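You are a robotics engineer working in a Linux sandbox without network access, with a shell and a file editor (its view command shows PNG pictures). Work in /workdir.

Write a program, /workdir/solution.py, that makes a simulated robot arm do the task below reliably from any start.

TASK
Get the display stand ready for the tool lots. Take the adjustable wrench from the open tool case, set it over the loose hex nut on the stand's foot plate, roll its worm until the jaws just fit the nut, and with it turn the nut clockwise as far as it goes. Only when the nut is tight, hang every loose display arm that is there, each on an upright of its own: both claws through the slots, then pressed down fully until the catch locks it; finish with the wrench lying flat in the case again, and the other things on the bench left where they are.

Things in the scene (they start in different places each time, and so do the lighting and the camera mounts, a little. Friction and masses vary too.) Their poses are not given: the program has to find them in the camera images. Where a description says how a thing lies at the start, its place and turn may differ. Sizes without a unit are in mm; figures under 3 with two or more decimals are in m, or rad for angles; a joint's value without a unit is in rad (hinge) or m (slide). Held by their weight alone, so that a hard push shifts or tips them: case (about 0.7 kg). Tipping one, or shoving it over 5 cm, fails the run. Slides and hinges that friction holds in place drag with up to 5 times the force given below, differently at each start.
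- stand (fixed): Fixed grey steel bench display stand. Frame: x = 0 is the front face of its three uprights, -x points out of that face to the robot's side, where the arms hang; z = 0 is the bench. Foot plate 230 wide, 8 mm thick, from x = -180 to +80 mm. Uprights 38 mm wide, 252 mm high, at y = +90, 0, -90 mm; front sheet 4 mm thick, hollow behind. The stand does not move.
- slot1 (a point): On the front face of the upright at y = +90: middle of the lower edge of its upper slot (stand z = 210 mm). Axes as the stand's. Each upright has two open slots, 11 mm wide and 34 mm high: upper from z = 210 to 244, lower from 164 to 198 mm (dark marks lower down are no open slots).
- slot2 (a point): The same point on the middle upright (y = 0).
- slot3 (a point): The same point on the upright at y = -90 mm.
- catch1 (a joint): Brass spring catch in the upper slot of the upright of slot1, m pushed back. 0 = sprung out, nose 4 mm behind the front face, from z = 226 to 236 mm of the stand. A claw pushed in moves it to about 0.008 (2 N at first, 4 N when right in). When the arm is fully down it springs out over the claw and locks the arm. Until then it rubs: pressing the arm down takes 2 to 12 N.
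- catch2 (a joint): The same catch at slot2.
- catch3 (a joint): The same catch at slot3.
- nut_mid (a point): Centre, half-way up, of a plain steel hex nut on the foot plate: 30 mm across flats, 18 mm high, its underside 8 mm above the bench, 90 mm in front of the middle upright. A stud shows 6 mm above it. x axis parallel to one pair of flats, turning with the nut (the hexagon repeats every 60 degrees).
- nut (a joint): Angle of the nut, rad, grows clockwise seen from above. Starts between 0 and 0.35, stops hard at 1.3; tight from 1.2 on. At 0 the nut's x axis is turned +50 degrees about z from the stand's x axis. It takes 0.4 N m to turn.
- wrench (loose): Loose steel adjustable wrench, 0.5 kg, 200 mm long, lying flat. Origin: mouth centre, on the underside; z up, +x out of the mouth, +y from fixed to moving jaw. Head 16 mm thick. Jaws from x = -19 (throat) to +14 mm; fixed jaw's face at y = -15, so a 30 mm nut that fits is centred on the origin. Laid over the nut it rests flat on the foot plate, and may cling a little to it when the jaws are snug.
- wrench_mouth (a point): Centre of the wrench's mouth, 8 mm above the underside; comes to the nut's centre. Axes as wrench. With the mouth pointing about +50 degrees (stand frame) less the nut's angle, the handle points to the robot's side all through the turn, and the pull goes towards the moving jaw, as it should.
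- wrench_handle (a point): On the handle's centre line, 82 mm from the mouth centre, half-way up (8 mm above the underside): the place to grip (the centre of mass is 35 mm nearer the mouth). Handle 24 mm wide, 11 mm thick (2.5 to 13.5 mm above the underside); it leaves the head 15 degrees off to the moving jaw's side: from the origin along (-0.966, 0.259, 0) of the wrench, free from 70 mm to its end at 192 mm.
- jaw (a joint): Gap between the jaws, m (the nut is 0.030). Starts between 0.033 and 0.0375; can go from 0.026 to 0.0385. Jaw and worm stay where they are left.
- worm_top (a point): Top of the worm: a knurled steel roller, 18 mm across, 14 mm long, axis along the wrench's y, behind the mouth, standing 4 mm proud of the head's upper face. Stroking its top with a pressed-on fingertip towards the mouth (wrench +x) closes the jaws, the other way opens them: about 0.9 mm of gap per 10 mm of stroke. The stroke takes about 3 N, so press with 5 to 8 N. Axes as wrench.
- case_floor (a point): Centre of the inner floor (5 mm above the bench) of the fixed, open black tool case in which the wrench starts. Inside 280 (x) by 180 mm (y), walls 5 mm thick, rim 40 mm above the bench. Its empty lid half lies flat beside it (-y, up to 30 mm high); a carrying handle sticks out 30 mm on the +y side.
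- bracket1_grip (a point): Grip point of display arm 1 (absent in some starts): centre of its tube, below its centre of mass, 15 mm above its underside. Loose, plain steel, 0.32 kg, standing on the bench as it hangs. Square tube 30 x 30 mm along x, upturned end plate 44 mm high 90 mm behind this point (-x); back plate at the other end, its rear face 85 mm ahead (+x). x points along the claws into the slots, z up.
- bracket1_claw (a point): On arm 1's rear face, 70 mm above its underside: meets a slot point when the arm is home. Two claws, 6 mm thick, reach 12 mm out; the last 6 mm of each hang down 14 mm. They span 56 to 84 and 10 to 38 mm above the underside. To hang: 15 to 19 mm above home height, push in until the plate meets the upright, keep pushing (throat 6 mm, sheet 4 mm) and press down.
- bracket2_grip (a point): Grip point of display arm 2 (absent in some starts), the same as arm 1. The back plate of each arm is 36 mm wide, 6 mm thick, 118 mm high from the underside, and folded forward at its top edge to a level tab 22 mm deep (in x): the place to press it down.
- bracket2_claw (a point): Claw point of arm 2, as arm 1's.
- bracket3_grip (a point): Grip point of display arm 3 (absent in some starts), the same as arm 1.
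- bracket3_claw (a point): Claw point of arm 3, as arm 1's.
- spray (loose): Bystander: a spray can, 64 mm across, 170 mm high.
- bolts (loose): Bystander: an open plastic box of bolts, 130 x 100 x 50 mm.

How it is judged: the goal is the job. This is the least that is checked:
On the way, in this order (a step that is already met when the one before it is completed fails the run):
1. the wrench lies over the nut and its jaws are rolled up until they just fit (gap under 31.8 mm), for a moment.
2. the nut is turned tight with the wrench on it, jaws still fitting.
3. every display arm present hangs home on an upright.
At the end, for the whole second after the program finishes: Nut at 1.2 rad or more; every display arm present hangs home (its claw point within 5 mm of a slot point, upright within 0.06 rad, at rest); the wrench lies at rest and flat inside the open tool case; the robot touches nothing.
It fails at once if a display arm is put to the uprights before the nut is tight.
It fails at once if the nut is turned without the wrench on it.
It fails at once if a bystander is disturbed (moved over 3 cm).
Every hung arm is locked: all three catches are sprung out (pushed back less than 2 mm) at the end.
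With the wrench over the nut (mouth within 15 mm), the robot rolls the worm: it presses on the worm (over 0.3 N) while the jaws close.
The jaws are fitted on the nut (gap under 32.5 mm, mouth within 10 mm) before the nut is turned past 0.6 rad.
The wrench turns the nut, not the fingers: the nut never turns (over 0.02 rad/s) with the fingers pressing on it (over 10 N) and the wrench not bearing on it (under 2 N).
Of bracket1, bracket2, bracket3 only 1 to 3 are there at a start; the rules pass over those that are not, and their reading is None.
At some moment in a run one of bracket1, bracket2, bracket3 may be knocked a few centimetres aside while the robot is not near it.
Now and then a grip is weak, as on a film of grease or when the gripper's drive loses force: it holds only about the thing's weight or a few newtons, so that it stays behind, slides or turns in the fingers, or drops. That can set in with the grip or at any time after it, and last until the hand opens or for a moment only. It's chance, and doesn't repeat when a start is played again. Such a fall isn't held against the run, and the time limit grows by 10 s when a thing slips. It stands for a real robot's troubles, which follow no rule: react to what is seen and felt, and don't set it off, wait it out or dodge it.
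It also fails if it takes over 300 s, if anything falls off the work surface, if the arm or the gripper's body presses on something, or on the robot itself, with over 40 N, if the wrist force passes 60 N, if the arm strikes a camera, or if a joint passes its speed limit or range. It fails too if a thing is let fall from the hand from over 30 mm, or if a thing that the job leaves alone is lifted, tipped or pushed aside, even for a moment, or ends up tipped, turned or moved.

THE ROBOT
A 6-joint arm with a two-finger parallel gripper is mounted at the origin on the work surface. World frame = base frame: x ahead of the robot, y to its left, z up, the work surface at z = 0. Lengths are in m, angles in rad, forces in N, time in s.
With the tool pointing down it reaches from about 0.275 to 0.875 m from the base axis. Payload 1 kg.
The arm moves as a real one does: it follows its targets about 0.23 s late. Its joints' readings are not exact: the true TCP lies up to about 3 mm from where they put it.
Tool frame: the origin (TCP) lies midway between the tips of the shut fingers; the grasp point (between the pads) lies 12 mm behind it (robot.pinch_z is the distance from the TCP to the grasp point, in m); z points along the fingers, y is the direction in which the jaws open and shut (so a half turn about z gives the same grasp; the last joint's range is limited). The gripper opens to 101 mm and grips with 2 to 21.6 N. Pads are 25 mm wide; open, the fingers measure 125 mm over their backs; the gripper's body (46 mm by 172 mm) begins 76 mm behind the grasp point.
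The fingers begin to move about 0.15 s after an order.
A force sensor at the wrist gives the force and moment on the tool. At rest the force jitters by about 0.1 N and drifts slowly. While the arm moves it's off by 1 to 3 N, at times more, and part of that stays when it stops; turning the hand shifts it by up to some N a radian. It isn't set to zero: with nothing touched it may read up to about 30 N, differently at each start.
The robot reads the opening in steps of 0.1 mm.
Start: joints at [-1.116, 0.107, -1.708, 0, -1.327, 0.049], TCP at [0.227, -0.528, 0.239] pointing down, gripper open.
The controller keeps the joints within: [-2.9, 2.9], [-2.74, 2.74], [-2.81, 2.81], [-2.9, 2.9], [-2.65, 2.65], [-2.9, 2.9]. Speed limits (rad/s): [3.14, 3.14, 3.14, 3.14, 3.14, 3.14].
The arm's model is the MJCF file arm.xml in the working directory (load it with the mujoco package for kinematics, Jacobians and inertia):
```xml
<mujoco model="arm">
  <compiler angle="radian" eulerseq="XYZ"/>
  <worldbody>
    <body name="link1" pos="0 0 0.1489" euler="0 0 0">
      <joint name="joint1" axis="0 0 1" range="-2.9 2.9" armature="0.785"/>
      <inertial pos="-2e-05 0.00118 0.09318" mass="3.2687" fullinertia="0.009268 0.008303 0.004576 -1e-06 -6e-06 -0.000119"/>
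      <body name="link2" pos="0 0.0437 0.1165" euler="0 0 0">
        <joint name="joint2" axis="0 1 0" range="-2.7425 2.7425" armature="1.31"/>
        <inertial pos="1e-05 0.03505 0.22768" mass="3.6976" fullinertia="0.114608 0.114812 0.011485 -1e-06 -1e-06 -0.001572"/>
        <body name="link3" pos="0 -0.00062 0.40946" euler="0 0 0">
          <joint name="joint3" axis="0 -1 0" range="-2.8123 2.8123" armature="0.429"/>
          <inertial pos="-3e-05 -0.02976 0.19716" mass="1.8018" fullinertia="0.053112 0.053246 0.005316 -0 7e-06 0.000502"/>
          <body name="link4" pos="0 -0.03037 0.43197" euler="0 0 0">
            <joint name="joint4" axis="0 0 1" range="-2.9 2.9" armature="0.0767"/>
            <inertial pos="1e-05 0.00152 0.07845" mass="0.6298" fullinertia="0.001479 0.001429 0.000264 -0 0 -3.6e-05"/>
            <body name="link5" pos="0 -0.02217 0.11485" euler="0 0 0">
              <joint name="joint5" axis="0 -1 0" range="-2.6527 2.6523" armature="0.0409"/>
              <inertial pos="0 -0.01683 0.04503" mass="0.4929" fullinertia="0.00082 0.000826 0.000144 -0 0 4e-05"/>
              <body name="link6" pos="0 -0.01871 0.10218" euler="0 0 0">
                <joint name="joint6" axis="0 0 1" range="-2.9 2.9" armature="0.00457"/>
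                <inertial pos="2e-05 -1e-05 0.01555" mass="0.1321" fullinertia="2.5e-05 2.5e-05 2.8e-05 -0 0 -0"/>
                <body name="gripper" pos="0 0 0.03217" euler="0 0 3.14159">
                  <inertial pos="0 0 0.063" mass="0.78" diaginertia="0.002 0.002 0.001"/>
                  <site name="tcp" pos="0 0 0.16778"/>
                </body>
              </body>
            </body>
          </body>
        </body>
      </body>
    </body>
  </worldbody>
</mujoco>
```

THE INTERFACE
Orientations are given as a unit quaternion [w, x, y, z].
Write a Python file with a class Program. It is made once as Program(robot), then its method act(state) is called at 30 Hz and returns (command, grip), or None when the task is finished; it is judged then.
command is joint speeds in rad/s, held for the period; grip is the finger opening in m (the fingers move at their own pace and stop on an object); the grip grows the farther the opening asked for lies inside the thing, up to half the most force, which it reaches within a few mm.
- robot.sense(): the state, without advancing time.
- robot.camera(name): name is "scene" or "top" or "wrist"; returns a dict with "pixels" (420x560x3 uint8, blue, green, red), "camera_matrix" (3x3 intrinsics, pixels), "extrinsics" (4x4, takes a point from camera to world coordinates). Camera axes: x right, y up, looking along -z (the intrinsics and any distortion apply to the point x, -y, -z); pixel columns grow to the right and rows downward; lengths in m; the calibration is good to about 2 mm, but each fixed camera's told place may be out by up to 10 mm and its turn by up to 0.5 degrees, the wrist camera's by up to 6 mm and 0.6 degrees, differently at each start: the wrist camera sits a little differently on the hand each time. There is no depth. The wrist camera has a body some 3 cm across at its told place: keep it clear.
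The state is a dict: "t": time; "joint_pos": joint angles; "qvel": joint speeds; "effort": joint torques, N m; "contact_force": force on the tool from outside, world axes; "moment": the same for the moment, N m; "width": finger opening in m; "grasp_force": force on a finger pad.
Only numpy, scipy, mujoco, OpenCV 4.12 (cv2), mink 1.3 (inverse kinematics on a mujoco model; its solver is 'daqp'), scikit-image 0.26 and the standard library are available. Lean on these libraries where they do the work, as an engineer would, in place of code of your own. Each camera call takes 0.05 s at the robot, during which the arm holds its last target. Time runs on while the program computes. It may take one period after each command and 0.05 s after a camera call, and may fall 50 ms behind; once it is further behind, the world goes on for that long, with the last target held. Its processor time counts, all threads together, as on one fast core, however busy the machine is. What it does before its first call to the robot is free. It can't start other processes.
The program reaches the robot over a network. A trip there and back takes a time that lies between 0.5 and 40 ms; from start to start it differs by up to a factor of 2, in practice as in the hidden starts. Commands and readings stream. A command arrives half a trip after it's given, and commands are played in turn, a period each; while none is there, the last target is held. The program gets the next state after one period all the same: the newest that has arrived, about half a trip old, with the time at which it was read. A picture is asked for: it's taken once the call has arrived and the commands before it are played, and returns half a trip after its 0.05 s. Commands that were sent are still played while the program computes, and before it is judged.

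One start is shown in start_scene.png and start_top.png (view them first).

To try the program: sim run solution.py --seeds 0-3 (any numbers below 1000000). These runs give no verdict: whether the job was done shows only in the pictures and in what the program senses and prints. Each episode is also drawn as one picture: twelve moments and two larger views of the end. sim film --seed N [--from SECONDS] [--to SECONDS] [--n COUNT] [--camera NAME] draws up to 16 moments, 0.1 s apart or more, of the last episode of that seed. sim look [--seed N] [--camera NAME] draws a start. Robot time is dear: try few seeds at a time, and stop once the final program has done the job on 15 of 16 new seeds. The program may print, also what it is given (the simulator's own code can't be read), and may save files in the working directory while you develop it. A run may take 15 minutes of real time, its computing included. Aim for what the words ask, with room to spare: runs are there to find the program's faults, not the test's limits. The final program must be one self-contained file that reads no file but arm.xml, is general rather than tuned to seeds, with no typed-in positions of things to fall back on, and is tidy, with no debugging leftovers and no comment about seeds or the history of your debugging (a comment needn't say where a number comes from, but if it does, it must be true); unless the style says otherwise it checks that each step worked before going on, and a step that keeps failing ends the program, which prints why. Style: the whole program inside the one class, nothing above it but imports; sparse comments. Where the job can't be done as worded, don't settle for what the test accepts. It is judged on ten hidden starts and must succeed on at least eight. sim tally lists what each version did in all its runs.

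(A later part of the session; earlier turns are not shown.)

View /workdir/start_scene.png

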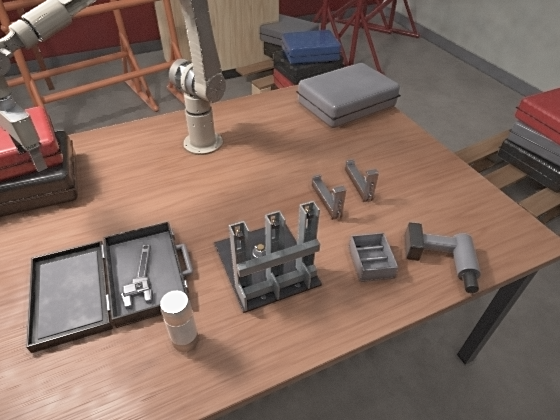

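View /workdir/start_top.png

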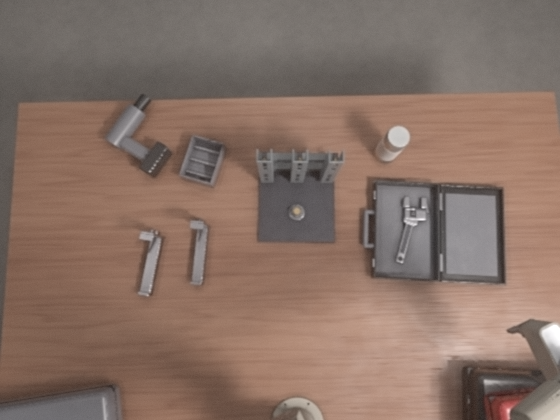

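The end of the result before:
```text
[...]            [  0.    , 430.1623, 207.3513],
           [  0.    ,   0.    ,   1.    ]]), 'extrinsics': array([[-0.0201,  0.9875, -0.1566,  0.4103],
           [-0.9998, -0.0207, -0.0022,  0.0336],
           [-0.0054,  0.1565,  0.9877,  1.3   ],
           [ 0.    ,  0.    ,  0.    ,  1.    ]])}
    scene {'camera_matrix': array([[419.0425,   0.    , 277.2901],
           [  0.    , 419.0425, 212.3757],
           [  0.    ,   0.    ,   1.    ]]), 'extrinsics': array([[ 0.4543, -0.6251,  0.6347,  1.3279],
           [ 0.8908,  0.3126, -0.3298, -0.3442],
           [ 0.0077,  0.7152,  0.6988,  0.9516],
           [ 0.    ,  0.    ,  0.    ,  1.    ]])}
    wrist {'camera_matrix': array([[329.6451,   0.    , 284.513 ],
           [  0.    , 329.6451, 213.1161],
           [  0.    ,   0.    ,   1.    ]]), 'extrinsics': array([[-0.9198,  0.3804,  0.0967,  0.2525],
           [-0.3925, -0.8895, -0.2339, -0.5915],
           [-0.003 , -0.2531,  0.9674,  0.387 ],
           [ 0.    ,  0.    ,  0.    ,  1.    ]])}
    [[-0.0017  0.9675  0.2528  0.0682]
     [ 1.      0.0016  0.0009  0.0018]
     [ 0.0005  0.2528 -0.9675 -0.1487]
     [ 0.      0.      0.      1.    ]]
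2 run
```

```bash
cd /workdir; cat > p1.py <<'E'
import numpy as np, mujoco, pickle, cv2, os
from scipy.spatial.transform import Rotation as Rot
class Program:
    def __init__(s, robot):
        s.r=robot
        np.set_printoptions(precision=4,suppress=True)
        s.m=mujoco.MjModel.from_xml_path('arm.xml'); s.d=mujoco.MjData(s.m)
        s.st=robot.sense(); s.q=s.st['joint_pos'].copy(); s.grip=.1; s.g=s.run(); s.shots=[]; s.log=[]
    def fk(s,q):
        s.d.qpos[:]=q; mujoco.mj_kinematics(s.m,s.d); mujoco.mj_comPos(s.m,s.d)
        T=np.eye(4); T[:3,:3]=s.d.site_xmat[0].reshape(3,3); T[:3,3]=s.d.site_xpos[0]; return T
    def ik(s,T,q):
        q=q.copy(); J=np.zeros((6,6))
        for _ in range(4):
            C=s.fk(q); mujoco.mj_jacSite(s.m,s.d,J[:3],J[3:],0)
            q+=np.linalg.solve(J,np.r_[T[:3,3]-C[:3,3],Rot.from_matrix(T[:3,:3]@C[:3,:3].T).as_rotvec()])
        return q
    def move(s,p,yaw,tilt=0):
        A=s.fk(s.q); R=Rot.from_euler('ZYX',[yaw,-tilt,np.pi]).as_matrix()
        rv=Rot.from_matrix(R@A[:3,:3].T).as_rotvec(); dp=np.array(p)-A[:3,3]
        n=int(30*max(.5,np.linalg.norm(dp)/.25,np.linalg.norm(rv)/1.))
        for i in range(1,n+1):
            u=i/n; u=u**3*(10-15*u+6*u*u)
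            T=np.eye(4); T[:3,3]=A[:3,3]+u*dp; T[:3,:3]=Rot.from_rotvec(rv*u).as_matrix()@A[:3,:3]
            q=s.ik(T,s.q); v=(q-s.q)*30; s.q=q; yield v
        for i in range(25): yield np.zeros(6)
    def shot(s,n='wrist'):
        c=s.r.camera(n); c['name']=n; c['T']=s.fk(s.st['joint_pos']); c['q']=s.st['joint_pos']; c['w']=s.st['width']; s.shots.append(c); return c
    def run(s):
        c=s.shot('top'); s.shot('scene'); s.shot()
        im=c['pixels'].astype(float); 
        g=cv2.GaussianBlur(im,(0,0),1.5); dark=cv2.GaussianBlur((np.abs(im[...,2]-im[...,0])<15)*1.,(0,0),12)
        sc=(g[...,2]-g[...,0])*(dark>.8); sc[:190]=0; sc[260:]=0; sc[:,:250]=0; sc[:,345:]=0
        v,u=np.unravel_index(sc.argmax(),sc.shape); K=c['camera_matrix']; E=c['extrinsics']
        d=E[:3,:3]@[(u-K[0,2])/K[0,0],-(v-K[1,2])/K[0,0],-1]; n=E[:3,3]+d*(.03-E[2,3])/d[2]; print(n); x,y=n[:2]
        yield from s.move([.3,-.45,.3],-.6)
        yield from s.move([.5,-.33,.2],0); s.shot()
        yield from s.move([.52,-.33,.08],0); s.shot()
        yield from s.move([x-.08,y,.2],0); s.shot()
        yield from s.move([x-.06,y,.1],0); s.shot()
        yield from s.move([x-.05,y,.05],0); s.shot()
        yield from s.move([x-.04,y-.04,.05],.9); s.shot()
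        yield from s.move([x-.04,y+.04,.05],-.9); s.shot()
        s.grip=0
        yield from s.move([x-.05,y,.05],0); s.shot()
        s.grip=.1
        yield from s.move([x-.08,y,.2],0,.6); s.shot()
        yield from s.move([x-.03,y,.2],0,.9); s.shot()
        yield from s.move([x-.02,y,.29],0,0); s.shot()
        yield from s.move([.45,.3,.25],0); s.shot()
        yield from s.move([.47,.3,.15],0); s.shot()
        yield from s.move([.45,.3,.15],0,.4); s.shot()
        i=0
        while os.path.exists(f'd/e{i}.pkl'): i+=1
        pickle.dump((s.shots,s.log),open(f'd/e{i}.pkl','wb'))
    def act(s,st):
        s.st=st; s.log.append((st,s.q.copy()))
        v=next(s.g,None)
        return None if v is None else (v,s.grip)
E
sim run p1.py --seeds 0; ls d pics
```

```text
seed 0: ran (27.44 s)
  peaks (forces smoothed over 0.04 s; joint_speed as a share of its limit): {'wrist_N': 1.87, 'joint_speed': 0.66}
  printed:
    [ 0.5832 -0.0698  0.03  ]
seed 0 drawn, picture: /workdir/pics/film_3_0.png
1 run
d:
e0.pkl

pics:
film_3_0.png
look_1.png
look_2.png
look_3.png
look_4.png
look_5.png
look_6.png
look_7.png
look_8.png
```

```bash
cd /workdir; python -c "
import cv2,numpy as np,pickle
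s,l=pickle.load(open('d/e0.pkl','rb'))
im=[c['pixels'] for c in s[3:]]
im+= [im[0]*0]*(15-len(im))
cv2.imwrite('m.png',np.vstack([np.hstack(im[i:i+3]) for i in range(0,15,3)]))"
```

View /workdir/m.png

View /workdir/pics/film_3_0.png

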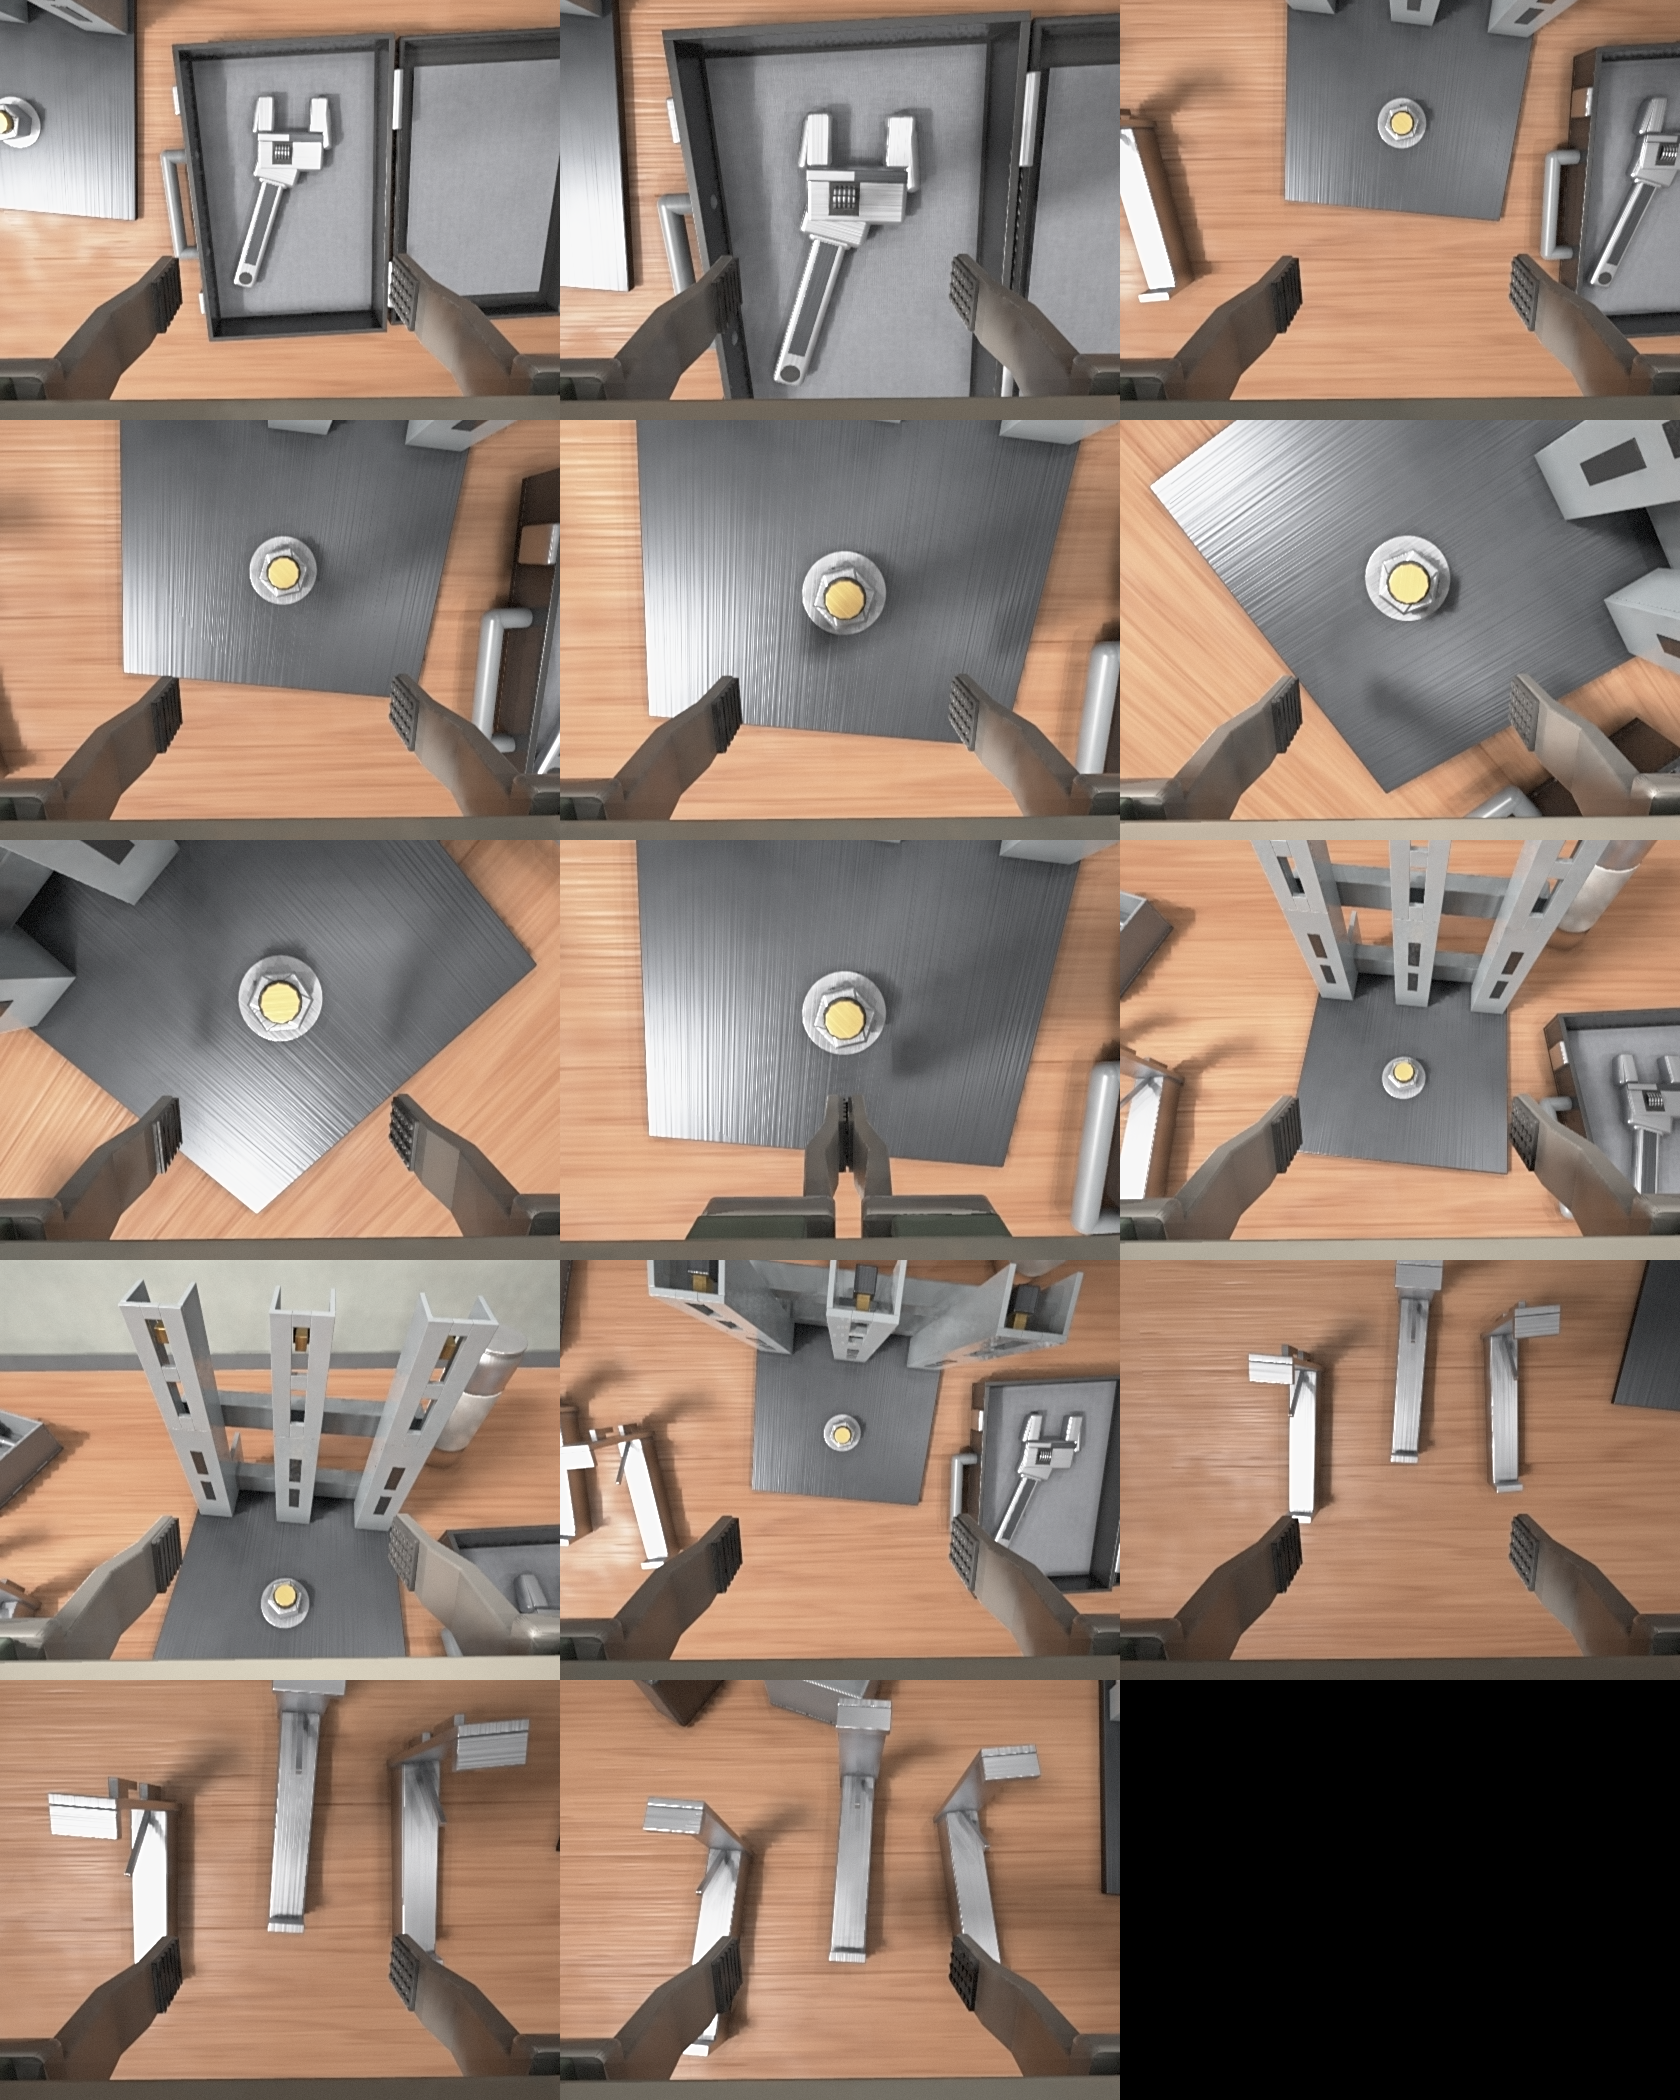

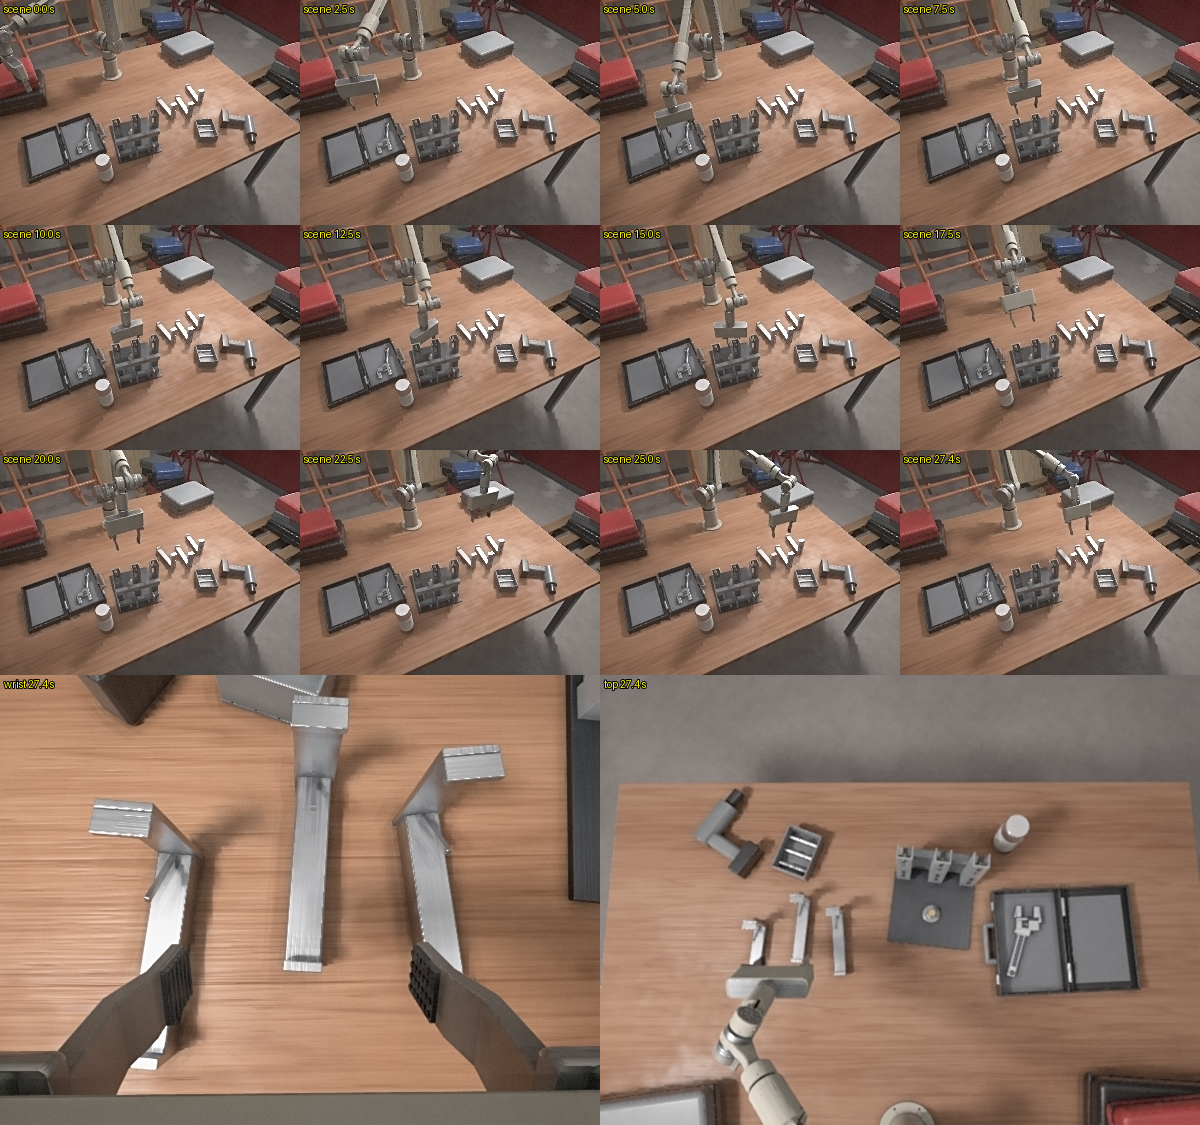

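```bash
cd /workdir; cat > u.py <<'E'
import cv2,numpy as np,pickle
np.set_printoptions(precision=4,suppress=True,linewidth=160)
def proj(c,P,E=None):
    E=c['extrinsics'] if E is None else E
    p=(P-E[:3,3])@E[:3,:3]; K=c['camera_matrix']
    return np.stack([K[0,2]+K[0,0]*p[...,0]/-p[...,2],K[1,2]+K[1,1]*p[...,1]/p[...,2]],-1)
def back(c,u,v,z):
    K=c['camera_matrix']; E=c['extrinsics']
    d=E[:3,:3]@[(u-K[0,2])/K[0,0],-(v-K[1,2])/K[0,0],-1]; return E[:3,3]+d*(z-E[2,3])/d[2]
def rect(c,o,yaw,xr,yr,res,grid=.01):
    xs=np.arange(xr[0],xr[1],res); ys=np.arange(yr[1],yr[0],-res); X,Y=np.meshgrid(xs,ys)
    P=np.stack([o[0]+X*np.cos(yaw)-Y*np.sin(yaw),o[1]+X*np.sin(yaw)+Y*np.cos(yaw),X*0+o[2]],-1)
    uv=proj(c,P).astype(np.float32); im=cv2.remap(c['pixels'],uv[...,0],uv[...,1],cv2.INTER_CUBIC)
    if grid:
      for x in np.arange(np.ceil(xr[0]/grid),xr[1]/grid)*grid:
        for y in np.arange(np.ceil(yr[0]/grid),yr[1]/grid)*grid:
            cv2.circle(im,(int(round((x-xr[0])/res)),int(round((yr[1]-y)/res))),3 if abs(x)+abs(y)<1e-6 else 1,(0,0,255),-1)
    return im
E
python -c "
from u import *
s,l=pickle.load(open('d/e0.pkl','rb'))
c=s[4]; a=back(c,328,141,.021); b=back(c,270,139,.021); print(a,b,np.linalg.norm(a-b))
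y=(b-a)/np.linalg.norm(b-a); o=a+y*.015
yaw=np.arctan2(y[1],y[0])-np.pi/2
cv2.imwrite('m.png',rect(c,o,yaw,(-.21,.03),(-.05,.07),.00015))
cv2.imwrite('m2.png',np.vstack([np.hstack([cv2.resize(s[i]['pixels'][y:y+110,x:x+110],None,fx=5,fy=5,interpolation=cv2.INTER_CUBIC) for i,x,y in [(7,228,118),(8,232,103),(9,225,103)]]),cv2.resize(s[12]['pixels'][10:210,110:440],None,fx=5,fy=5,interpolation=cv2.INTER_CUBIC)]))
import matplotlib
" ; python -c "
from u import *
s,l=pickle.load(open('d/e0.pkl','rb'))
for i in range(0,len(l),4):
  st,q=l[i]
  if i<260: print(i,round(st['t'],3),(st['joint_pos']-q)*1000,st['contact_force'],st['moment'])
for c in s[2:]: print((np.linalg.inv(c['T'])@c['extrinsics'])[:3,3])
"
```

View /workdir/m.png

View /workdir/m2.png

```text
[ 0.5797 -0.3594  0.021 ] [ 0.5809 -0.3236  0.021 ] 0.03582865662919325
0 0.0 [0. 0. 0. 0. 0. 0.] [  7.3593  14.2761 -23.9209] [ 0.4632 -0.0196  0.1315]
4 0.358 [-18.0956  14.1461   3.3819   0.3287  10.94    40.3169] [  7.2843  13.8046 -23.9062] [ 0.4676 -0.0248  0.1316]
8 0.492 [-85.0865  59.2162   8.0424  -0.7603  49.8754 175.3059] [  6.5335  13.9274 -24.4303] [0.4042 0.0486 0.1181]
12 0.625 [-123.5959   72.7709   -0.4215   -0.0608   71.7253  243.9931] [  5.0393  14.3149 -25.2909] [0.3762 0.0346 0.1091]
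16 0.758 [-79.2864  40.8014  -2.7221   0.9255  46.7887 156.9749] [  4.2233  13.0201 -22.2253] [ 0.4052 -0.0349  0.1064]
20 0.892 [-29.405   12.6492  -0.4027   0.9488  18.4734  63.1492] [  5.9675  14.2687 -24.4231] [ 0.4168 -0.0521  0.102 ]
24 1.025 [-9.1339  2.4486 -0.0284 -0.388   6.2492 21.8464] [  6.8238  15.0177 -23.9319] [ 0.3776 -0.0229  0.0862]
28 1.158 [-3.2803  0.7099 -0.3629 -1.7238  2.0692  7.0867] [  5.451   14.0517 -24.1539] [ 0.3477 -0.004   0.0742]
32 1.292 [-1.6026  0.56   -0.3149 -2.2377  0.6836  2.2219] [  5.258   13.8432 -23.8976] [ 0.3388 -0.0051  0.0709]
36 1.425 [-0.9203  0.497  -0.3143 -2.3888  0.1602  0.6796] [  5.3238  14.408  -24.1907] [ 0.3467 -0.0103  0.0759]
40 1.558 [-0.4788  0.255   0.0259 -2.5114  0.0344  0.1982] [  5.0999  14.1272 -24.1185] [ 0.3481 -0.01    0.0774]
44 1.692 [-3.8544 -0.4045  1.1631 -2.546  -1.6126  1.5157] [  5.3749  14.2327 -24.2669] [ 0.3504 -0.0063  0.085 ]
48 1.825 [-36.0645  -6.1786   9.8497  -3.0019 -15.9851  14.2627] [  5.1608  14.0675 -23.8403] [0.3318 0.0114 0.0724]
52 1.958 [-95.41   -24.6209  21.5339  -3.7632 -41.1793  38.9743] [  5.0581  12.9592 -23.5108] [0.312  0.0479 0.0695]
56 2.092 [-148.296   -53.9676   15.084    -3.6248  -65.1083   66.1003] [  4.2894  13.7621 -23.9461] [0.3026 0.064  0.0674]
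60 2.225 [-166.0683  -83.3029   -6.174    -3.3253  -73.8072   84.0921] [  3.3297  13.1519 -23.0654] [0.2772 0.023  0.0469]
64 2.358 [-141.0931  -89.7129  -25.8564   -2.6851  -62.8022   81.9111] [  3.6426  14.0826 -24.3151] [ 0.2786 -0.0321  0.0412]
68 2.492 [-88.1159 -63.6653 -27.4306  -1.6857 -39.4611  57.2886] [  3.2623  13.6314 -25.0393] [ 0.2675 -0.0805  0.024 ]
72 2.625 [-36.2968 -27.3325 -14.6967  -1.394  -16.9571  26.365 ] [  4.7919  12.9453 -24.4979] [ 0.2657 -0.11    0.0174]
76 2.758 [-11.4652  -8.2728  -6.2102  -1.7551  -6.3222   9.537 ] [  4.5947  13.9891 -24.9909] [ 0.2454 -0.0893  0.0073]
80 2.892 [-4.1559 -3.2984 -1.2668 -2.6139 -2.1947  3.1498] [  3.7826  12.3587 -23.8003] [ 0.2319 -0.0736  0.0075]
84 3.025 [-2.1932 -1.6674 -0.182  -2.7322 -0.8926  0.9952] [  3.703   12.7355 -23.875 ] [ 0.2261 -0.0617  0.0085]
88 3.158 [-1.3271 -0.9706  0.0545 -2.762  -0.3675  0.3007] [  3.6486  12.732  -24.4637] [ 0.2194 -0.0557 -0.0002]
92 3.292 [-0.7305 -0.5491  0.1335 -2.7645 -0.1847  0.0841] [  3.5533  12.8077 -24.08  ] [ 0.2175 -0.0559  0.0062]
96 3.425 [-0.3165 -0.2691  0.1373 -2.7616 -0.1052  0.0156] [  3.6071  12.6463 -24.0161] [ 0.2207 -0.0605  0.0058]
100 3.642 [ -2.0393 -16.15     9.7447  -2.7636 -25.6968  -2.0669] [  3.3801  12.6903 -24.1545] [ 0.2225 -0.0429  0.0138]
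104 3.775 [  -8.6246  -77.111    36.5551   -3.2523 -106.5213   -8.9493] [  3.5087  12.2831 -22.3675] [ 0.2157 -0.041   0.0109]
108 3.908 [ -10.7729 -109.1094   35.8504   -3.2208 -134.2432  -11.1663] [  4.5429  12.8754 -23.3984] [ 0.2267 -0.0565  0.007 ]
112 4.042 [ -5.9314 -59.1001  14.8692  -2.5779 -75.1604  -6.4511] [  3.7534  12.5933 -24.0595] [ 0.2156 -0.0694  0.0027]
116 4.175 [ -2.0782 -17.4909   3.2608  -2.4123 -28.9722  -2.648 ] [  3.504   12.1391 -25.1066] [ 0.2281 -0.0607 -0.0043]
120 4.308 [-0.5458 -5.585   3.0427 -2.8046 -9.4413 -0.9632] [  3.8127  12.751  -24.75  ] [ 0.21   -0.0694  0.0123]
124 4.442 [-0.0866 -2.9626  2.7304 -2.8613 -3.0775 -0.3401] [  3.732   12.6794 -24.1135] [ 0.2248 -0.0588  0.0141]
128 4.575 [ 0.0011 -1.7571  1.3912 -2.8592 -1.0482 -0.1204] [  3.5522  12.8386 -24.1147] [ 0.2138 -0.0556 -0.0022]
132 4.708 [ 0.0337 -1.1187  0.8349 -2.7895 -0.3245 -0.0331] [  3.4372  12.6683 -23.769 ] [ 0.216  -0.0529  0.0059]
136 4.842 [ 0.0581 -0.5727  0.4259 -2.7096 -0.1303 -0.0187] [  3.5081  12.934  -23.8943] [ 0.2203 -0.0536  0.0095]
140 5.05 [-4.7114  6.2742  5.1596 -2.6625  1.4956 -4.7874] [  3.3038  12.7299 -23.969 ] [ 0.2203 -0.0591  0.0082]
144 5.183 [-30.5892  40.6202  29.4091  -2.9497  11.255  -29.8345] [  3.6366  11.7205 -24.4079] [ 0.1731 -0.0594  0.0094]
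148 5.317 [-75.9718  92.8583  62.0983  -3.175   28.3161 -73.929 ] [  3.7923  11.7509 -25.5233] [ 0.1537 -0.0572  0.0023]
152 5.45 [-125.1908  134.5479   82.0054   -3.0665   51.5159 -123.2114] [  3.1246  11.9132 -23.9809] [ 0.1639 -0.06    0.009 ]
156 5.583 [-160.547   146.1313   75.1179   -2.7766   71.0865 -159.2492] [  2.7931  12.1302 -23.3996] [ 0.1665 -0.0574  0.005 ]
160 5.717 [-164.5213  123.3695   49.7541   -2.1669   75.8929 -164.8413] [  4.0709  11.0101 -22.9299] [ 0.2103 -0.0582  0.0024]
164 5.85 [-131.5961   81.1629   23.8473   -1.4814   61.9357 -133.8792] [  3.8584  12.6626 -24.1416] [ 0.2562 -0.0491  0.0034]
168 5.983 [-75.5221  38.7469   8.6742  -1.0246  36.408  -79.4336] [  4.3231  14.0466 -22.831 ] [ 0.296  -0.0416  0.0189]
172 6.117 [-28.4665  10.4998   2.6284  -1.0055  14.7035 -32.9204] [  3.2653  13.758  -23.6116] [ 0.2682 -0.0391  0.0091]
176 6.25 [ -9.0967   1.6313   0.5539  -1.7023   5.1873 -11.3984] [  3.1082  12.9383 -23.7172] [ 0.2377 -0.0432  0.0089]
180 6.383 [-3.4967  0.7888 -0.5141 -2.3031  1.6788 -3.6223] [  3.6444  12.8328 -24.0673] [ 0.2171 -0.0557  0.0055]
184 6.517 [-1.8587  0.7188 -0.4302 -2.5378  0.5387 -1.0887] [  3.3965  12.5926 -24.0109] [ 0.2239 -0.0581  0.0088]
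188 6.65 [-1.1105  0.633  -0.4457 -2.5888  0.1537 -0.3   ] [  3.5911  12.7256 -24.1634] [ 0.2149 -0.062   0.0088]
192 6.783 [-0.5819  0.3756 -0.4578 -2.6012 -0.0011 -0.0662] [  3.3723  12.9905 -23.9525] [ 0.2204 -0.0464 -0.0014]
196 7.0 [-0.0886 -0.2686 -0.2759 -2.6012 -0.5625 -0.0011] [  3.427   13.2335 -24.0099] [ 0.2265 -0.0552  0.0046]
200 7.133 [ -0.6167 -28.5096  12.0817  -2.5992 -41.0627  -0.6578] [  3.1693  12.9365 -24.0386] [ 0.2249 -0.0399  0.0126]
204 7.267 [  -1.6028  -92.3566   32.1809   -3.2574 -115.4969   -1.848 ] [  2.9908  13.3694 -22.4156] [ 0.2199 -0.0554  0.0084]
208 7.4 [  -1.6328  -99.9499   24.5361   -2.9095 -118.3386   -1.8798] [  3.2725  13.2391 -22.2492] [ 0.2233 -0.0378  0.0116]
212 7.533 [ -0.9083 -45.703    8.8062  -2.6369 -57.3565  -0.9137] [  3.9828  13.4879 -25.2135] [ 0.2205 -0.0807  0.0007]
216 7.667 [ -0.3794 -13.7069   2.1178  -2.7164 -21.2601  -0.3329] [  3.0936  13.0507 -25.5159] [ 0.2249 -0.0585  0.0028]
220 7.8 [-0.0002 -4.9658  2.5789 -2.9598 -6.8315 -0.0977] [  3.9682  13.1921 -24.0087] [ 0.2268 -0.0638 -0.005 ]
224 7.933 [ 0.1226 -2.449   1.7181 -2.9393 -2.3587 -0.0246] [  3.8257  13.1832 -24.0532] [ 0.2157 -0.0641  0.0017]
228 8.067 [ 0.1481 -1.4777  1.0239 -2.9661 -0.7555 -0.0054] [  3.5452  12.9521 -23.8914] [ 0.2224 -0.0554  0.0079]
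232 8.2 [ 0.1413 -0.8533  0.5753 -2.8109 -0.2786  0.003 ] [  3.6413  12.8188 -23.943 ] [ 0.2206 -0.0553  0.0007]
236 8.417 [ 0.1365 -0.5093  0.2913 -2.6925 -0.3223 -0.0082] [  3.528   12.7953 -23.7755] [ 0.2147 -0.0439  0.0047]
240 8.55 [ -0.1631 -18.6867   1.5965  -2.6732 -19.8761  -0.3171] [  3.3246  12.7769 -23.8738] [ 0.2233 -0.0393 -0.0006]
244 8.683 [ -0.7391 -55.9582   3.2687  -2.839  -55.9989  -0.8639] [  3.4642  12.4324 -23.7771] [ 0.2219 -0.0458  0.0152]
248 8.817 [ -0.7726 -57.8309   1.1182  -2.6875 -56.8648  -0.8902] [  3.4839  13.1897 -24.6006] [ 0.2274 -0.0457  0.0098]
252 8.95 [ -0.4783 -25.0673  -1.5686  -2.3803 -27.6247  -0.4178] [  2.2058  12.0571 -24.9762] [ 0.2074 -0.0548  0.0007]
256 9.083 [-0.1716 -7.5272 -1.1598 -2.5078 -9.8795 -0.1468] [  3.0083  12.4278 -23.9736] [ 0.2184 -0.0574  0.0021]
[ 0.0682  0.0018 -0.1487]
[ 0.0682  0.0018 -0.1486]
[ 0.0681  0.0018 -0.1486]
[ 0.0681  0.0018 -0.1487]
[ 0.0681  0.0018 -0.1486]
[ 0.0681  0.0018 -0.1486]
[ 0.0681  0.0018 -0.1486]
[ 0.0681  0.0018 -0.1486]
[ 0.0681  0.0019 -0.1486]
[ 0.0682  0.0018 -0.1487]
[ 0.0681  0.0018 -0.1486]
[ 0.0681  0.0018 -0.1487]
[ 0.0681  0.0018 -0.1486]
[ 0.0681  0.0019 -0.1486]
[ 0.0681  0.0018 -0.1487]
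Traceback (most recent call last):
  File "<string>", line 9, in <module>
    import matplotlib
ModuleNotFoundError: No module named 'matplotlib'
```

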